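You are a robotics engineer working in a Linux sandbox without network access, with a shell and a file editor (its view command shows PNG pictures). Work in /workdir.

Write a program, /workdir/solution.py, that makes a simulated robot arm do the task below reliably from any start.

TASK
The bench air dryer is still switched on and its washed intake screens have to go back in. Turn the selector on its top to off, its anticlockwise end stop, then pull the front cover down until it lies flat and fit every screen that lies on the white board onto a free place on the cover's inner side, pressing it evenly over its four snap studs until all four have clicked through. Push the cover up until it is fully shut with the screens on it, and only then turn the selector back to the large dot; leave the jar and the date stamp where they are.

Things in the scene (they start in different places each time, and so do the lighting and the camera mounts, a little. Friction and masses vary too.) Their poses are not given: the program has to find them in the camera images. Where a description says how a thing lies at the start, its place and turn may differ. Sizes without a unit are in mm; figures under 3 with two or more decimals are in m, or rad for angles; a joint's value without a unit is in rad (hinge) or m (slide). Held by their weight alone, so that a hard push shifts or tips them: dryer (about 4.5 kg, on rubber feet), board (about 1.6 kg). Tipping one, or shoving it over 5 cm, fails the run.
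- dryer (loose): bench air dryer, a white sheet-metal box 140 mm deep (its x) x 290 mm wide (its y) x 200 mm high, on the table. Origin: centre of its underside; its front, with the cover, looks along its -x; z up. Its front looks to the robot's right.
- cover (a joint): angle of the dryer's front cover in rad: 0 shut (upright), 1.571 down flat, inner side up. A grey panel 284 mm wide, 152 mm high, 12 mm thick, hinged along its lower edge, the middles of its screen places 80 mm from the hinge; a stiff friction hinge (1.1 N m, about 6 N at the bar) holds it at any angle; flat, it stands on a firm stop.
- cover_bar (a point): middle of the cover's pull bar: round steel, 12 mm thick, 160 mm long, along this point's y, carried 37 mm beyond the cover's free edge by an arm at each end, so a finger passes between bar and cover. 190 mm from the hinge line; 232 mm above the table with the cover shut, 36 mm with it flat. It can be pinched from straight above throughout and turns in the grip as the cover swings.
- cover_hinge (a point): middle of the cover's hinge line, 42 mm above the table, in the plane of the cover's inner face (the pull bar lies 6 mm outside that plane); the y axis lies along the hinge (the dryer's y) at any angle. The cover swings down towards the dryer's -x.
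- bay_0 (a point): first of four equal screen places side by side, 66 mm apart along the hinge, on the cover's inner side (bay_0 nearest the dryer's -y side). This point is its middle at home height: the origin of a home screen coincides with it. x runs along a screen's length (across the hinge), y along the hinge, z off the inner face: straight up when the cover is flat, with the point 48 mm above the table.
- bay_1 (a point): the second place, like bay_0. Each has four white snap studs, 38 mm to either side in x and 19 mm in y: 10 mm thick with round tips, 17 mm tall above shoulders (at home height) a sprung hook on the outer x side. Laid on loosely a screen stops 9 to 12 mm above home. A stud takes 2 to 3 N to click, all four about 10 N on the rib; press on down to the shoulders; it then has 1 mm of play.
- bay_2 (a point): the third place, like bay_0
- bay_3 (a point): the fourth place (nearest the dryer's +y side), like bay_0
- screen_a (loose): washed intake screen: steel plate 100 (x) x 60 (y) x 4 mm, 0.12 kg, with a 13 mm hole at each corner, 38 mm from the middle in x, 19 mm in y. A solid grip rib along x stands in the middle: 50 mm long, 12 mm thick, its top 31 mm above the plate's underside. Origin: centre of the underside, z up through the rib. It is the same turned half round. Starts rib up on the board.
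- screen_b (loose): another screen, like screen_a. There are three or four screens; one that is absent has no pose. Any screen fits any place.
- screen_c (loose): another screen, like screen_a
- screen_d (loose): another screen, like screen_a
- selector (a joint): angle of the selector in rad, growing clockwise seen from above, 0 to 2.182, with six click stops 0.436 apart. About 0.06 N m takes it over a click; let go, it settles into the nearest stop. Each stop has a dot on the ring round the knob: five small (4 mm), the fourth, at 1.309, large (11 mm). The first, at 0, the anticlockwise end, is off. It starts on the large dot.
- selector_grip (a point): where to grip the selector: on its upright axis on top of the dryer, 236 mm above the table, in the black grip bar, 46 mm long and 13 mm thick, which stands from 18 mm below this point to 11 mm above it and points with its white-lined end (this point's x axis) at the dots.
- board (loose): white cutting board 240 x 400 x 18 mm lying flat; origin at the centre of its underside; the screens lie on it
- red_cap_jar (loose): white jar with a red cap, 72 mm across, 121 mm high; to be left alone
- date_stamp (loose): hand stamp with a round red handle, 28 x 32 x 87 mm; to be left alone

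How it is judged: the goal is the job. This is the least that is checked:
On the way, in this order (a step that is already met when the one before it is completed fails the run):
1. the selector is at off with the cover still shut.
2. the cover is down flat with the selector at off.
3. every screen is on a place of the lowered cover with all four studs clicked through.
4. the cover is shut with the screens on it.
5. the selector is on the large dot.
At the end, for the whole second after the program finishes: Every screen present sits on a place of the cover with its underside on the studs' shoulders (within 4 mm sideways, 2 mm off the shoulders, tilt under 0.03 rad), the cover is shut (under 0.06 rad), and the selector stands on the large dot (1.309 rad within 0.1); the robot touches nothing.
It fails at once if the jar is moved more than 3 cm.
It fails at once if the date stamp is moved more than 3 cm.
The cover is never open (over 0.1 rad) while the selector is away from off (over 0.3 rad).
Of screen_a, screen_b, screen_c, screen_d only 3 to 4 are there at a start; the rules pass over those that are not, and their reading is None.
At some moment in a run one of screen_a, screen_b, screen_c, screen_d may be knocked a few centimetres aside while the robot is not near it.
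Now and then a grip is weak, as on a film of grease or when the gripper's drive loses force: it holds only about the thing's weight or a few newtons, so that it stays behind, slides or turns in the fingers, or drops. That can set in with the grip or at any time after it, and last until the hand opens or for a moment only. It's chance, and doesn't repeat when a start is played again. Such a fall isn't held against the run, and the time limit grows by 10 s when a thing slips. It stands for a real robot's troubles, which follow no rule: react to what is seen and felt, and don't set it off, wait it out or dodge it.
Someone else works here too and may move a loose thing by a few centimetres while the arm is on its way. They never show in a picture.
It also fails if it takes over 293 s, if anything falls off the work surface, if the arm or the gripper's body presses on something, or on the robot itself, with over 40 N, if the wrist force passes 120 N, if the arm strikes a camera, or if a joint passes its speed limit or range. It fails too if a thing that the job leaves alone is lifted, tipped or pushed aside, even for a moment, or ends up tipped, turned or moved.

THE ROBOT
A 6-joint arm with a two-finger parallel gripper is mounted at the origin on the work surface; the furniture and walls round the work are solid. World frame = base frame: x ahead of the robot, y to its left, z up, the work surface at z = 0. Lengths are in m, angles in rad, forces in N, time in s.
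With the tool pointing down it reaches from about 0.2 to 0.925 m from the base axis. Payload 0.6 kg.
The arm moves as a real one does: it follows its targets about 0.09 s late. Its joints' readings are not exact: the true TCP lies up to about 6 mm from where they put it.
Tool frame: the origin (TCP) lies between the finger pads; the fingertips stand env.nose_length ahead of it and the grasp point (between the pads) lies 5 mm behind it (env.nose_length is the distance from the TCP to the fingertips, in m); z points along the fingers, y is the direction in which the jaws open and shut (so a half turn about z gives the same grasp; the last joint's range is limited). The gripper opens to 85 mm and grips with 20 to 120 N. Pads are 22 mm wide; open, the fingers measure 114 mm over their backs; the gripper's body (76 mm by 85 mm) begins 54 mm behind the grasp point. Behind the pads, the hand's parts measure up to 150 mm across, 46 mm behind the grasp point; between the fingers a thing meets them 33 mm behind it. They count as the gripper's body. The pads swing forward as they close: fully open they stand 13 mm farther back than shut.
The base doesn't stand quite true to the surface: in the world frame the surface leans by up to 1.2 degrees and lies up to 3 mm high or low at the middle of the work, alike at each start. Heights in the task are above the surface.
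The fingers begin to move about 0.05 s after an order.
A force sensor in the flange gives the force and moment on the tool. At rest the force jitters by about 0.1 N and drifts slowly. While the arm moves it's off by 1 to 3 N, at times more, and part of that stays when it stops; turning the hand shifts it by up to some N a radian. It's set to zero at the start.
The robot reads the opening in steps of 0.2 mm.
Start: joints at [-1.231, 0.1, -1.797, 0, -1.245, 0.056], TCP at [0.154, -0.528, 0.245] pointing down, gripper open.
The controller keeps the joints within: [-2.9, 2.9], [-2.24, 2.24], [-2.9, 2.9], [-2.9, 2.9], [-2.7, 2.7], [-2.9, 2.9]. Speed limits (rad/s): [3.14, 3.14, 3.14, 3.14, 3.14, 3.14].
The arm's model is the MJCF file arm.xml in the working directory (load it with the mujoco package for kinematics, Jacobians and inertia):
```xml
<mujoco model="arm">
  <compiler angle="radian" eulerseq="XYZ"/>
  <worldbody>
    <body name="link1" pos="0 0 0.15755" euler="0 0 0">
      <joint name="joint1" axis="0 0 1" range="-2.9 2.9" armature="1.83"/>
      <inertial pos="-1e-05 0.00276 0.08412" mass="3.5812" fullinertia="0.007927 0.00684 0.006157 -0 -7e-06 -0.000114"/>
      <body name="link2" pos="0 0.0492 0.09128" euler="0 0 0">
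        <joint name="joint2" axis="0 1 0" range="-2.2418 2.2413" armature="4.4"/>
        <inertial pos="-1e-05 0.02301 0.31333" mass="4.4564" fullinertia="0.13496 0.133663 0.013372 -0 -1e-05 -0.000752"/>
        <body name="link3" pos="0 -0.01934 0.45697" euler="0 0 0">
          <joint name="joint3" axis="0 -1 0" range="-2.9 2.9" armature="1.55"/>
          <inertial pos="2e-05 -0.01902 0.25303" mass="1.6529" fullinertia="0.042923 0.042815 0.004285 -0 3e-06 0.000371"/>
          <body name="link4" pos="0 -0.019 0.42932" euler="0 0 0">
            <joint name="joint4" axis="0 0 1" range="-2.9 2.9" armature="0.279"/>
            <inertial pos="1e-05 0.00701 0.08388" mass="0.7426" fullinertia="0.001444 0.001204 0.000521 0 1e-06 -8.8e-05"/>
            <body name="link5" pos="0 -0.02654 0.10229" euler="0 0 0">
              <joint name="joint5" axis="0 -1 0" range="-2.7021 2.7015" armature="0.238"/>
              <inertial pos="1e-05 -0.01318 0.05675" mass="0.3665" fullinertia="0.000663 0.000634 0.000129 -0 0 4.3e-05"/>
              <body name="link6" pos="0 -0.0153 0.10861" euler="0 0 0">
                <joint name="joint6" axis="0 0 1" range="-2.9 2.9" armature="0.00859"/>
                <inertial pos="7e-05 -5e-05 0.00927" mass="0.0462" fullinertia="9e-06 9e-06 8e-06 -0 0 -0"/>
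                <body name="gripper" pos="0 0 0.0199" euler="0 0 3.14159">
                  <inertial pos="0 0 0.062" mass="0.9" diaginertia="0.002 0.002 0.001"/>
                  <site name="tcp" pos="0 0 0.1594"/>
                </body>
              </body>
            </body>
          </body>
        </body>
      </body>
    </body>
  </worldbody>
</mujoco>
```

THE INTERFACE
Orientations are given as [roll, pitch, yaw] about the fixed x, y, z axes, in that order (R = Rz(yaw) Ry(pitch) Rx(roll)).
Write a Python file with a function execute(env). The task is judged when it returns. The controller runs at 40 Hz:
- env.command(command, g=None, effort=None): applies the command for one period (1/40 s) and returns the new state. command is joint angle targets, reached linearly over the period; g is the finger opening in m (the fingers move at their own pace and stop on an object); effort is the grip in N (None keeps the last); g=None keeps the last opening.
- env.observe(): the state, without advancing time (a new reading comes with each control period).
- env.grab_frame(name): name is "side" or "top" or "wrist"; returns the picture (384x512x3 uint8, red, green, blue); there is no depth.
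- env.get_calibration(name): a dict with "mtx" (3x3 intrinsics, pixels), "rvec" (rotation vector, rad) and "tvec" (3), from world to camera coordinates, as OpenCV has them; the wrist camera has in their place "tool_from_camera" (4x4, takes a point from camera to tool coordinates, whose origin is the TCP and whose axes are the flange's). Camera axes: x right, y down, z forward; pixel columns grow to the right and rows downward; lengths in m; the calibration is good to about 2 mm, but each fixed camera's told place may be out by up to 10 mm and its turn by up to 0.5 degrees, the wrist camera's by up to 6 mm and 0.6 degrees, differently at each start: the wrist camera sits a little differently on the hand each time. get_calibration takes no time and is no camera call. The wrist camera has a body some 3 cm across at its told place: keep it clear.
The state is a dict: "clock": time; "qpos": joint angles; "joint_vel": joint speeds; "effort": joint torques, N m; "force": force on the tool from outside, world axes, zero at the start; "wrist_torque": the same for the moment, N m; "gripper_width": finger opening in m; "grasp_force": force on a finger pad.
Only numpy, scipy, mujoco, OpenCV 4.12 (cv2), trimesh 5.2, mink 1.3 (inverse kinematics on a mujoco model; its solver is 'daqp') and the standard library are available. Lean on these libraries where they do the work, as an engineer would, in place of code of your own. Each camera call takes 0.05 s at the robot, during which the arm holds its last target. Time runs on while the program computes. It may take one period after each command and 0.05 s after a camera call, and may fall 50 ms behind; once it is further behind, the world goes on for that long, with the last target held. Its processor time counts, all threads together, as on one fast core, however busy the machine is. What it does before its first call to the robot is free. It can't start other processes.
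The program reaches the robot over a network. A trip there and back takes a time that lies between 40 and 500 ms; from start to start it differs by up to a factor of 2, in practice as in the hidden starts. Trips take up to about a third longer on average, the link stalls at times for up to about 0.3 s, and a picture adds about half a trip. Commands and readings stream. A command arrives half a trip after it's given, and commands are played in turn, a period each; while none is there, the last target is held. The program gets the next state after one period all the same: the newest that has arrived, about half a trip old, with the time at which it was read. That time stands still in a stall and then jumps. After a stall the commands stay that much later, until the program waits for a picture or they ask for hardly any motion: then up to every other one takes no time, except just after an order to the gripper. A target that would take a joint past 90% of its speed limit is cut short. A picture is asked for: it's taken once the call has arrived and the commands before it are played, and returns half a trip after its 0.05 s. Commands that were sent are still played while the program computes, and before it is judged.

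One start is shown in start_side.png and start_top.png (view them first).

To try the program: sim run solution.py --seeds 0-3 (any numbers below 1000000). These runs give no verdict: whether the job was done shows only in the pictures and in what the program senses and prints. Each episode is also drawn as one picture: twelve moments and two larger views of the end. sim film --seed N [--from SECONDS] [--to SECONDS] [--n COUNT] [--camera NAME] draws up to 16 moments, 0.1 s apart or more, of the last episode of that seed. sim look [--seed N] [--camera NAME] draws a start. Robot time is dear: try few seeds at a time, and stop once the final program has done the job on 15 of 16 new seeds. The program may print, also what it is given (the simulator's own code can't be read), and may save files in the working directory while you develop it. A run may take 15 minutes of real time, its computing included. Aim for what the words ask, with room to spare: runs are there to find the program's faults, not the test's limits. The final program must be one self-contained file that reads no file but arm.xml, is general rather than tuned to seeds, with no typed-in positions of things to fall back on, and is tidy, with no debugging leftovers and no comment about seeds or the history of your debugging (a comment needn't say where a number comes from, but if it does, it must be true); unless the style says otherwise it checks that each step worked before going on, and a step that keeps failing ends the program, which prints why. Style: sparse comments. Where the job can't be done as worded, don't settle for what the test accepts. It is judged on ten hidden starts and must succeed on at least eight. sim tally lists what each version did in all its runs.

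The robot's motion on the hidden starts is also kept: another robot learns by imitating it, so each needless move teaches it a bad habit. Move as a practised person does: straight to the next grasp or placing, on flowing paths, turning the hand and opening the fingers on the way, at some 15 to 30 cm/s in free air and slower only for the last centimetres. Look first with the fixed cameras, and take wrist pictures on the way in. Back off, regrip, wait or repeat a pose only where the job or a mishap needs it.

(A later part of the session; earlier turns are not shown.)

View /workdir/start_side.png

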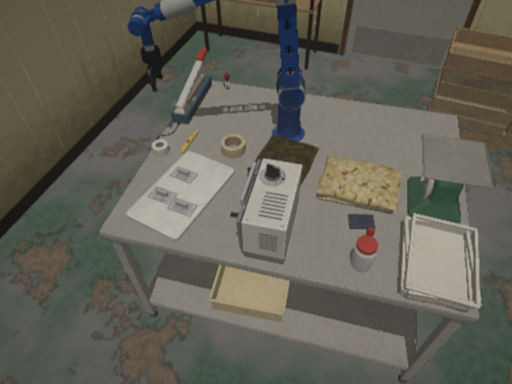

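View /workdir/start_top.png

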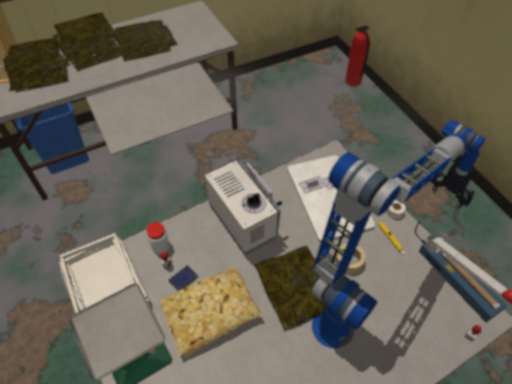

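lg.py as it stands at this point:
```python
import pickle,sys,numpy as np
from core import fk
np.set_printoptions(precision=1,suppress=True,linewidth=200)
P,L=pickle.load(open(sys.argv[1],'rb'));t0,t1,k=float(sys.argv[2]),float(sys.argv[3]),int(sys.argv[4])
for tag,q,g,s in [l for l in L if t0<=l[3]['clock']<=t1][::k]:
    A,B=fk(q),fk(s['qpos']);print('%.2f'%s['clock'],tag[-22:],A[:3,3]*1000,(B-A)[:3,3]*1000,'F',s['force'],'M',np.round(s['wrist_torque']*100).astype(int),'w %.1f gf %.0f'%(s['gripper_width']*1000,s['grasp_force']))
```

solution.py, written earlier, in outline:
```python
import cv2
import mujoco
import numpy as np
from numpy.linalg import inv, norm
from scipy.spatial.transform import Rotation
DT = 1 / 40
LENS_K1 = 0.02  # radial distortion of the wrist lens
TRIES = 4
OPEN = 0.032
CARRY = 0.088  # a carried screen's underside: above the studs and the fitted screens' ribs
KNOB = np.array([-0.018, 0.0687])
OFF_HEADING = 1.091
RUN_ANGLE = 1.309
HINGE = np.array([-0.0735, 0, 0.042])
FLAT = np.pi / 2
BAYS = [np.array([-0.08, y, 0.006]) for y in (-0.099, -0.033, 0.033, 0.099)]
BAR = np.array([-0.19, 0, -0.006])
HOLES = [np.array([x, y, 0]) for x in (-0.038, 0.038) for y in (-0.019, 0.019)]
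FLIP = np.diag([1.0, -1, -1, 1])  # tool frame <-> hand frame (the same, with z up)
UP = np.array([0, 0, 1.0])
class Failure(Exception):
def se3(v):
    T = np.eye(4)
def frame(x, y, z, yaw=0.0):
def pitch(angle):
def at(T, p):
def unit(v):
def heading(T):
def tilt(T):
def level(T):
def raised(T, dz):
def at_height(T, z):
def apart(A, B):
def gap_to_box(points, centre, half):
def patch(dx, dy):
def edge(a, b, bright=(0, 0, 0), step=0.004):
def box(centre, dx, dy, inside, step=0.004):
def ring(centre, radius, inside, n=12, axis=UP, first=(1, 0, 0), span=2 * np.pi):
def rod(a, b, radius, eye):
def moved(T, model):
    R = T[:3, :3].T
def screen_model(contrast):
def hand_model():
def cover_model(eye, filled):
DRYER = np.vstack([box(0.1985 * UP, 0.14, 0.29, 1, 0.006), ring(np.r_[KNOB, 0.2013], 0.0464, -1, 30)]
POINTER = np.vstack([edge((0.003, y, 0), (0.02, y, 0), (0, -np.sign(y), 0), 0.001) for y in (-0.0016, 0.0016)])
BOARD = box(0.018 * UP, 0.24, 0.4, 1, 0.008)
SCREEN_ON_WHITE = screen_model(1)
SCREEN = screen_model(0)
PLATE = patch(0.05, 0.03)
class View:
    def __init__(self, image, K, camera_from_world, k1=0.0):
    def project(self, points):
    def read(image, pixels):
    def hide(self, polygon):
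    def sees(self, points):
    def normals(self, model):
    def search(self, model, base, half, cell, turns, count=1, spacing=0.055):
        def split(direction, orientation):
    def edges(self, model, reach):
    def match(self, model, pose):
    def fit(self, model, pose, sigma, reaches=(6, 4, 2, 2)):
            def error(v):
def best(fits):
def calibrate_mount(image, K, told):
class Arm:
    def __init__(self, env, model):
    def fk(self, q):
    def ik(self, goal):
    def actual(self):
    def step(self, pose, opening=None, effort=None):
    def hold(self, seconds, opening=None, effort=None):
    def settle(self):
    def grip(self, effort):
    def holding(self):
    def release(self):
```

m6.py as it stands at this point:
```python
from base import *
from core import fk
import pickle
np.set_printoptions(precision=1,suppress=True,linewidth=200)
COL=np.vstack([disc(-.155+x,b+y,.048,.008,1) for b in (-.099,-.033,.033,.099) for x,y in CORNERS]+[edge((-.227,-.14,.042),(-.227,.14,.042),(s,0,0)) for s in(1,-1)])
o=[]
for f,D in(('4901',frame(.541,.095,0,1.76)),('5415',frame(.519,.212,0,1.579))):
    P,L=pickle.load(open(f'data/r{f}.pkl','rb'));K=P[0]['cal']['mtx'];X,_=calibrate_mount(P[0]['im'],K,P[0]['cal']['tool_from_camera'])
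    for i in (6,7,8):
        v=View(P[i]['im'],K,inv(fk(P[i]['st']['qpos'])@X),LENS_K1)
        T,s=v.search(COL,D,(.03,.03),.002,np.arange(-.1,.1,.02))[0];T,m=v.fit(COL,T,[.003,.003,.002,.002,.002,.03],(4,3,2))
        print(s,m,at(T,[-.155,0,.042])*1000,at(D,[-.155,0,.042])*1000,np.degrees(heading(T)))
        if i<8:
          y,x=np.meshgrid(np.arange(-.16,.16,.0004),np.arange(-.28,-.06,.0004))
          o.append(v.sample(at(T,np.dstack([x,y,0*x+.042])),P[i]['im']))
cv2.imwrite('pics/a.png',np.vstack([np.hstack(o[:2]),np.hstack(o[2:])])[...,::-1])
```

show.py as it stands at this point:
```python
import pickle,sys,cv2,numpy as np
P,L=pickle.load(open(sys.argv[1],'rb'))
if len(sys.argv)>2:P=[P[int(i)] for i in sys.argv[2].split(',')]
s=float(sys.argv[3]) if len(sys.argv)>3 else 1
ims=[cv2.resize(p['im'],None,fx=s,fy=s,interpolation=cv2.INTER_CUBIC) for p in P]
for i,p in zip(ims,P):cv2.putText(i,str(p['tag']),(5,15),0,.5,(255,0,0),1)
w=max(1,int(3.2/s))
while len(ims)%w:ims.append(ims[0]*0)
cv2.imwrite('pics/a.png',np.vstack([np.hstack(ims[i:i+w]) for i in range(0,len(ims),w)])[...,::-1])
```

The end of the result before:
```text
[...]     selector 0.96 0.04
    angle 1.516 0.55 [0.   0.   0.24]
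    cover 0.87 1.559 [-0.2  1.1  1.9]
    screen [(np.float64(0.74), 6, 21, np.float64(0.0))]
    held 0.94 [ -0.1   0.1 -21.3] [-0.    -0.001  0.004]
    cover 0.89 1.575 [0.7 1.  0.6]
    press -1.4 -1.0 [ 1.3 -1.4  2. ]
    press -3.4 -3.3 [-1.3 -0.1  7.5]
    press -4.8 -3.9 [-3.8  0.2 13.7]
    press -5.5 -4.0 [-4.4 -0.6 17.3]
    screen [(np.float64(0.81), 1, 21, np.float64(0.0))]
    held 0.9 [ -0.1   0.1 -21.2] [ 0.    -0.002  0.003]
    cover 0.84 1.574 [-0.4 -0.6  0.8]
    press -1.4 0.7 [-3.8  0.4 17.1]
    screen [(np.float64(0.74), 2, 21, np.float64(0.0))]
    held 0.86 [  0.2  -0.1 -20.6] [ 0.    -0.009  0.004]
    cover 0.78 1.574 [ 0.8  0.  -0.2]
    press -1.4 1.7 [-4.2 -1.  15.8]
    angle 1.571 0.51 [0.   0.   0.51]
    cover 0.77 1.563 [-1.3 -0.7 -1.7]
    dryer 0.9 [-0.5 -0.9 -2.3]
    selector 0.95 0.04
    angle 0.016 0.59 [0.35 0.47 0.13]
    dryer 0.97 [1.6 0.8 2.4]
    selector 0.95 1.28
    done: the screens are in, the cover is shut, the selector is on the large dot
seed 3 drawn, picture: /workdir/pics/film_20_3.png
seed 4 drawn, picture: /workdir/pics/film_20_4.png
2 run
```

```bash
cd /workdir; python - <<'E'
import pickle,cv2,numpy as np
o=[]
for f,I in(('6957',(2,3,5,6)),('4901',(4,5,13,14)),('4822',(2,9,10,11)),('3030',(2,6,11,12))):
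    P,L=pickle.load(open(f'data/r{f}.pkl','rb'));r=[]
    for i in I:
        im=P[i]['im'].copy();cv2.putText(im,P[i]['tag'],(5,15),0,.5,(255,0,0),1);r.append(im)
    o.append(np.hstack(r))
cv2.imwrite('pics/a.png',np.vstack(o)[...,::-1])
E
python lg.py data/r3030.pkl 18.5 24 4
```

View /workdir/pics/a.png

```text
18.50 ens/install/carry/move [463.7 -10.9 109.3] [ -7.  -58.6   1.3] F [-0.4  0.4 -1.6] M [ 0 -1  1] w 10.8 gf 51
18.60 ens/install/carry/move [465.1   0.9 109.1] [ -5.4 -45.7   1.3] F [-0.4  0.7 -1.1] M [ 0 -3  0] w 10.8 gf 51
18.70 ens/install/carry/move [465.5   4.5 109.1] [ -3.7 -26.1   0.9] F [-0.8  1.4 -0.9] M [ 7 -1 -1] w 10.8 gf 51
18.80 eens/install/look/hold [465.6   4.7 109.1] [-1.9 -9.2  0.6] F [ 0.   0.9 -1.8] M [11 -2  0] w 10.8 gf 51
18.89 eens/install/look/hold [465.6   4.7 109.1] [-0.8 -1.4  0.4] F [-0.   0.2 -0.6] M [ 6 -2  0] w 10.8 gf 51
19.33 ens/install/press/move [465.8   4.8 107.2] [-0.3 -0.2  1.8] F [ 0.2  0.2 -1.2] M [ 1 -1 -1] w 10.8 gf 51
19.43 ens/install/press/move [466.6   4.9  99. ] [-0.9 -0.3  9.8] F [ 0.2  0.5 -1.1] M [ 1  1 -1] w 10.8 gf 51
19.53 ens/install/press/move [466.9   5.   89.7] [ 0.2 -0.3 16.4] F [-0.2  0.8 -0.1] M [ 3 -1  0] w 10.8 gf 51
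19.63 ens/install/press/move [466.9   5.   86.8] [ 1.  -0.2 10.8] F [ 0.3  0.2 -0.1] M [ 3 -2  0] w 10.8 gf 51
19.73 _screens/install/press [466.9   5.   84.8] [-0.2 -0.3  3.7] F [-0.6  0.4 -2. ] M [ 3  1 -1] w 10.8 gf 51
19.82 _screens/install/press [466.9   5.   82.4] [-0.7 -0.4  3.3] F [-0.7  0.9 -0.8] M [ 2  3 -1] w 10.8 gf 51
19.93 _screens/install/press [466.9   5.   79.9] [ 0.2 -0.3  4.4] F [-0.1  1.4 -0.5] M [ 4  0 -1] w 10.8 gf 51
20.03 _screens/install/press [466.9   5.   77.5] [ 0.3 -0.3  4.7] F [ 0.4  0.5 -0.4] M [-2 -1 -1] w 10.8 gf 51
20.13 _screens/install/press [466.9   5.   75. ] [ 0.7 -0.3  5.2] F [-0.7  0.8  4.7] M [-4 15 -1] w 10.8 gf 51
20.23 _screens/install/press [466.9   5.   72.6] [ 1.  -0.2  5.7] F [-1.1  0.9  6.7] M [ 0 27 -2] w 11.0 gf 51
20.32 _screens/install/press [466.9   5.   70.1] [ 1.  -0.1  5.9] F [-0.8  0.3  6.2] M [-1 25 -4] w 11.0 gf 51
20.43 s/install/press/settle [466.9   5.   68.3] [ 1.2 -0.1  5.5] F [-0.9  0.4 10.2] M [-1 32 -3] w 11.0 gf 52
20.53 s/install/press/settle [466.9   5.   68.3] [ 1.4 -0.   3.3] F [-1.6  2.4  5.2] M [32 36 -8] w 11.3 gf 48
20.62 s/install/press/settle [466.9   5.   68.3] [ 1.1 -0.3  0.9] F [ 1.4 -1.8  1.5] M [-36 -23  -6] w 11.3 gf 45
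20.73 s/install/press/settle [466.9   5.   68.3] [ 0.9 -0.3  0.4] F [ 1.6 -1.3  1.1] M [-29 -32  -6] w 11.3 gf 45
20.83 ens/install/press/move [466.9   5.   67.3] [ 0.8 -0.3  1.3] F [ 1.6 -1.4  1.7] M [-30 -31  -4] w 11.3 gf 45
20.93 ens/install/press/move [466.9   5.   66.3] [ 0.7 -0.3  2.3] F [ 1.5 -2.   2.6] M [-39 -32  -6] w 11.3 gf 45
21.02 ens/install/press/hold [466.9   5.   66.3] [ 0.4 -0.1  1.3] F [ 0.4 -1.2  1.3] M [-29 -23  -5] w 11.0 gf 49
21.13 s/install/press/settle [466.9   5.   66.3] [-0.3  0.1  0.1] F [-1.3  0.2  6.7] M [-8 -1 -2] w 11.0 gf 51
21.23 ens/install/press/move [466.9   5.   66. ] [-0.3  0.1  0.3] F [-1.1  0.2  6.6] M [-9 -2 -1] w 11.0 gf 51
21.33 ens/install/press/move [466.9   5.   65. ] [-0.3  0.1  1.4] F [-1.3  0.1  6.3] M [-8 -2 -2] w 11.0 gf 51
21.43 ens/install/press/hold [466.9   5.   64.9] [-0.3  0.1  1.2] F [-2.2  0.4  6.9] M [ 0 17  0] w 11.0 gf 51
21.53 s/install/press/settle [466.9   5.   64.9] [-0.2  0.1  0.9] F [-3.1 -0.2 12.9] M [-11  32   2] w 11.0 gf 55
21.63 ens/install/press/move [466.9   5.   64.7] [-0.1  0.1  1.1] F [-3.3  0.1 12.9] M [-10  35   1] w 11.0 gf 56
21.73 ens/install/press/move [466.9   5.   64.2] [-0.1  0.1  1.6] F [-3.2  0.  12.7] M [-11  38   1] w 11.0 gf 56
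21.83 ens/install/press/hold [466.9   5.   64.2] [0.  0.1 1.6] F [-3.9  0.2 14.7] M [-8 46  3] w 11.0 gf 57
21.93 s/install/press/settle [466.9   5.   64.2] [0.  0.1 1.5] F [-4.1 -0.5 16.4] M [-16  54   2] w 11.0 gf 58
22.02 s/install/release/hold [466.9   5.   64.2] [0.  0.1 1.5] F [-4.4 -0.3 16.5] M [-17  55   2] w 11.0 gf 58
22.13 s/install/release/hold [466.9   5.   64.2] [-0.1  0.1  1.3] F [-7.4  0.2 16. ] M [-13 134   0] w 17.0 gf 8
22.23 ke/inspect/travel/move [466.9   5.   64.6] [-5.8 -0.7 -0.6] F [-17.1  -5.4  18.8] M [-120  293   -9] w 31.0 gf 10
22.33 ke/inspect/travel/move [466.9   5.   69.3] [-6.2 -1.1 -5.9] F [-14.9  -5.   17.8] M [-109  264   -8] w 31.9 gf 9
22.43 ke/inspect/travel/move [466.9   4.9  82.4] [ -6.3  -1.  -18.8] F [-12.   -2.1  13.5] M [-64 221  -5] w 31.9 gf 7
22.53 ke/inspect/travel/move [466.6   2.1  97.8] [ -3.8   2.8 -29.3] F [ 1.1  1.7 -2. ] M [ 2 -6 -1] w 31.9 gf 0
22.63 ke/inspect/travel/move [465.3  -8.6 107. ] [ -1.1  13.5 -24. ] F [0.  1.1 0. ] M [ 5  0 -1] w 31.9 gf 0
22.73 ke/inspect/travel/move [463.2 -27.9 109.9] [  2.1  29.7 -12.6] F [-0.1  1.8  0.9] M [ 8 -2 -1] w 31.9 gf 0
22.83 ke/inspect/travel/move [460.2 -54.3 110. ] [ 4.7 43.4 -2.6] F [-0.5  1.   0.5] M [ 7 -1 -1] w 31.9 gf 0
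22.93 ke/inspect/travel/move [457.  -82.1 110. ] [ 6.1 50.5  0.2] F [ 0.2  1.1 -0.3] M [ 7  0 -1] w 31.9 gf 0
23.03 ke/inspect/travel/move [ 453.9 -109.9  110. ] [ 6.2 51.6  0.3] F [0.3 1.8 0.4] M [ 4 -1 -1] w 31.9 gf 0
23.13 ke/inspect/travel/move [ 450.7 -137.7  110. ] [ 5.4 51.3  0.1] F [-0.4  1.1 -0.1] M [2 3 0] w 31.9 gf 0
23.23 ke/inspect/travel/move [ 447.6 -165.5  110. ] [ 5.2 51.2  0. ] F [-0.3  2.3  0.9] M [4 2 0] w 31.9 gf 0
23.32 ke/inspect/travel/move [ 444.4 -193.3  110. ] [ 5.5 53.4  0.1] F [ 0.1  1.6 -0.9] M [ 2  0 -1] w 31.9 gf 0
23.43 ke/inspect/travel/move [ 441.3 -221.2  110. ] [ 5.3 51.1  0.1] F [0.5 1.5 0.1] M [ 4 -2  0] w 31.9 gf 0
23.52 ke/inspect/travel/move [ 438.1 -249.   110. ] [ 5.6 53.4  0.1] F [-0.5  1.3 -0.4] M [ 3 -1 -1] w 31.9 gf 0
23.63 ke/inspect/travel/move [ 435.  -276.2  109.9] [ 5.3 50.5  0.1] F [ 0.3  1.1 -0.7] M [ 4 -1  0] w 31.9 gf 0
23.73 ke/inspect/travel/move [ 432.6 -297.7  108. ] [ 4.6 44.3  2. ] F [0.9 0.4 1.3] M [ 3 -1 -1] w 31.9 gf 0
23.82 ke/inspect/travel/move [ 431.4 -308.2  101.3] [ 3.1 30.4  8.6] F [1.2 0.5 1.1] M [ 0  0 -3] w 31.9 gf 0
23.93 ke/inspect/travel/move [ 431.2 -309.6   91.9] [ 0.8  9.7 15.3] F [-0.3 -0.7 -0.3] M [-5  2 -1] w 31.9 gf 0
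```

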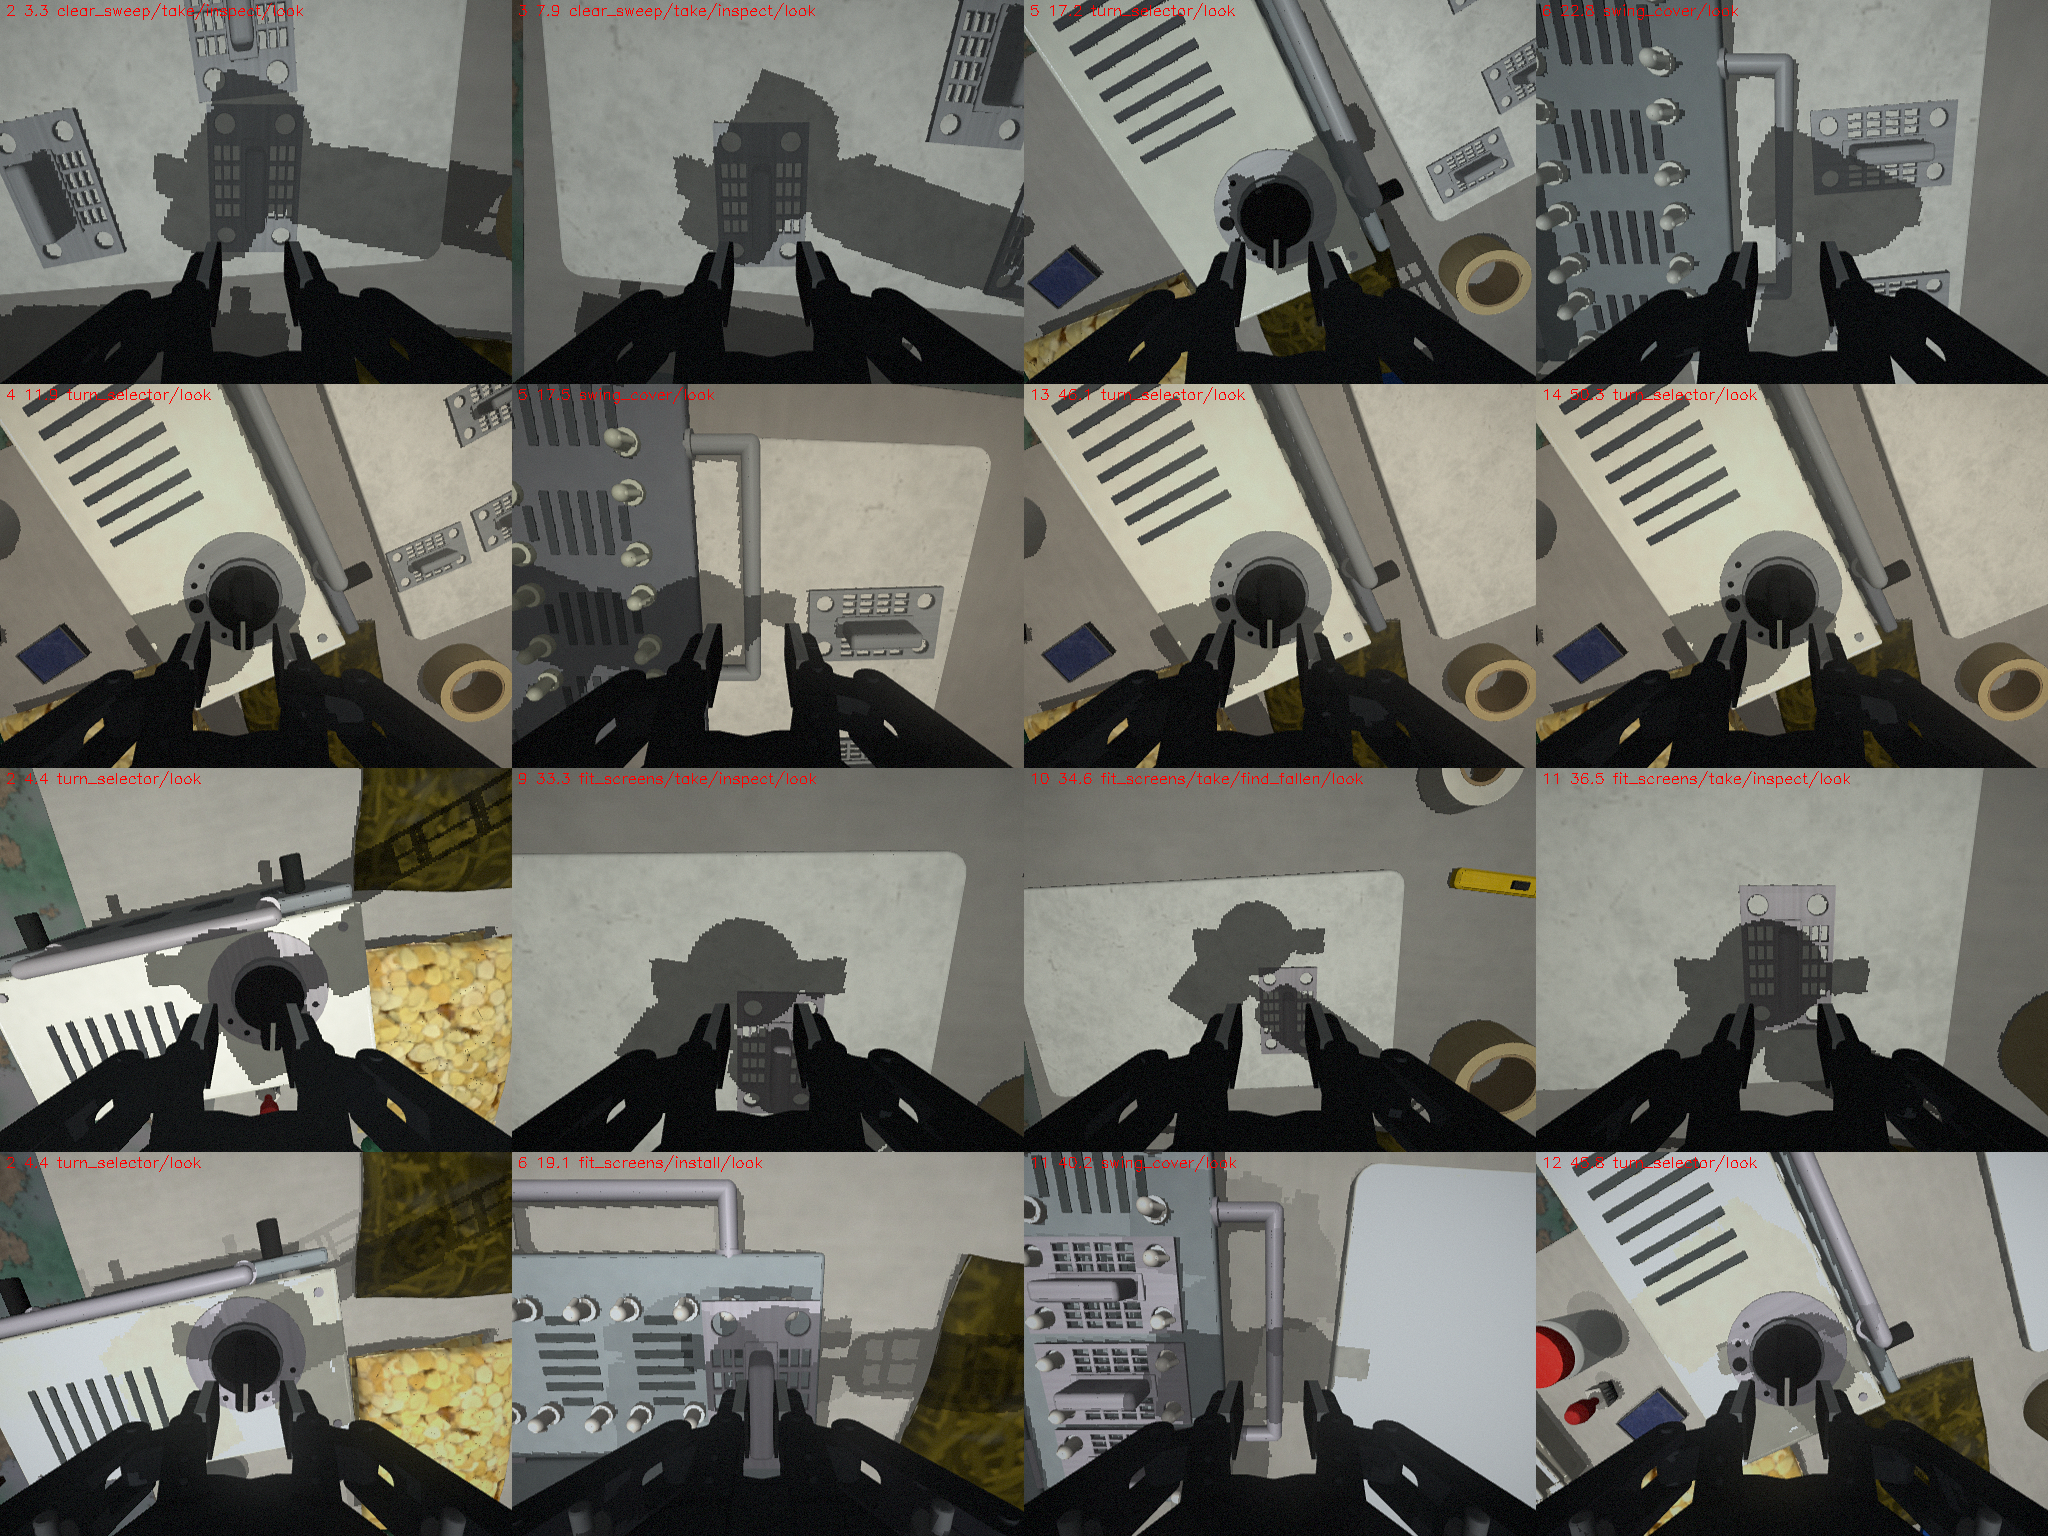

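```bash
cd /workdir; cat > off.py <<'E'
from solution import *
import solution,pickle
np.set_printoptions(precision=3,suppress=True,linewidth=200,legacy='1.25')
class Fake:
    def __init__(s,f):
        s.P,s.L=pickle.load(open(f'data/r{f}.pkl','rb'));s.i=0;s.st=s.P[0]['st']
    def observe(s):return s.st
    def get_calibration(s,n):return next(p['cal'] for p in s.P if p['name']==n)
    def grab_frame(s,n):p=s.P[s.i];s.i+=1;s.st=p['st'];return p['im']
    def command(s,*a):return s.st
def load(f):
    e=Fake(f);j=Job(e)
    def view(i):e.i=i;return j.look()
    return j,view,e
def draw(v,im,model,col=(255,0,0),s=2):
    for u in v.project(model[:,:3]):cv2.circle(im,tuple(((u+.5)*s).astype(int)),1,col,-1)
E
cat > t1.py <<'E'
from off import *
j,view,e=load('4822');v=view(2);D=j.dryer
for p,s in v.search(DRYER,D,(.07,.07),.0025,np.arange(-.24,.25,.04),4,.01):print(p[:3,3],heading(p),s)
j.see_dryer(v);print(j.dryer[:3,3],heading(j.dryer));im=cv2.resize(e.P[2]['im'],None,fx=2,fy=2);draw(v,im,moved(j.dryer,DRYER));j.see_dryer(v);print(j.dryer[:3,3],heading(j.dryer))
j.see_dryer(view(3));print(j.dryer[:3,3],heading(j.dryer));print(e.P[2]['st'])
j,view,e=load('4901');v=view(13);j.see_dryer(v);im2=cv2.resize(e.P[13]['im'],None,fx=2,fy=2)
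for a,c in((.012,(255,0,0)),(.07,(0,0,255))):draw(v,im2,moved(j.cover(a),j.cover_edges(v,j.cover(a))),c)
cv2.imwrite('pics/a.png',np.hstack([im,im2])[...,::-1])
E
python t1.py
```

View /workdir/pics/a.png

```text
survey [0.5, 0.5, 0.49, 0.19] [ 0.544  0.199 -0.   ] 0.18
[ 0.533  0.211 -0.   ] 1.6480989253735219 0.3897617757320404
[ 0.534  0.198 -0.   ] 1.688098925373509 0.35127636790275574
[ 0.548  0.207 -0.   ] 1.688098925373509 0.33150094747543335
[ 0.547  0.22  -0.   ] 1.688098925373509 0.30216485261917114
dryer 0.56 [-13.3  13.1   0.8]
[0.532 0.21  0.001] 1.6451514525071638
dryer 0.56 [-0.  -0.1  0. ]
[0.532 0.209 0.001] 1.6443288086946828
dryer 0.94 [-1.1  3.2 -1.6]
[ 0.53   0.215 -0.001] 1.680625112662953
{'clock': 4.4417, 'qpos': array([ 0.41 , -0.019, -1.836,  0.   , -1.324,  2.081]), 'joint_vel': array([-0.002, -0.   ,  0.005,  0.001, -0.001,  0.   ]), 'effort': array([ -0.952, -11.201,  15.172,  -0.487,   0.159,   0.075]), 'force': array([-0.138, -0.935, -0.392]), 'wrist_torque': array([-0.014,  0.003, -0.004]), 'grasp_force': 0.0, 'gripper_width': 0.031920000000000004}
survey [0.55, 0.47, 0.42, 0.19] [0.539 0.099 0.   ] 0.15
dryer 0.95 [ 1.1 -1.9 -1.1]
```

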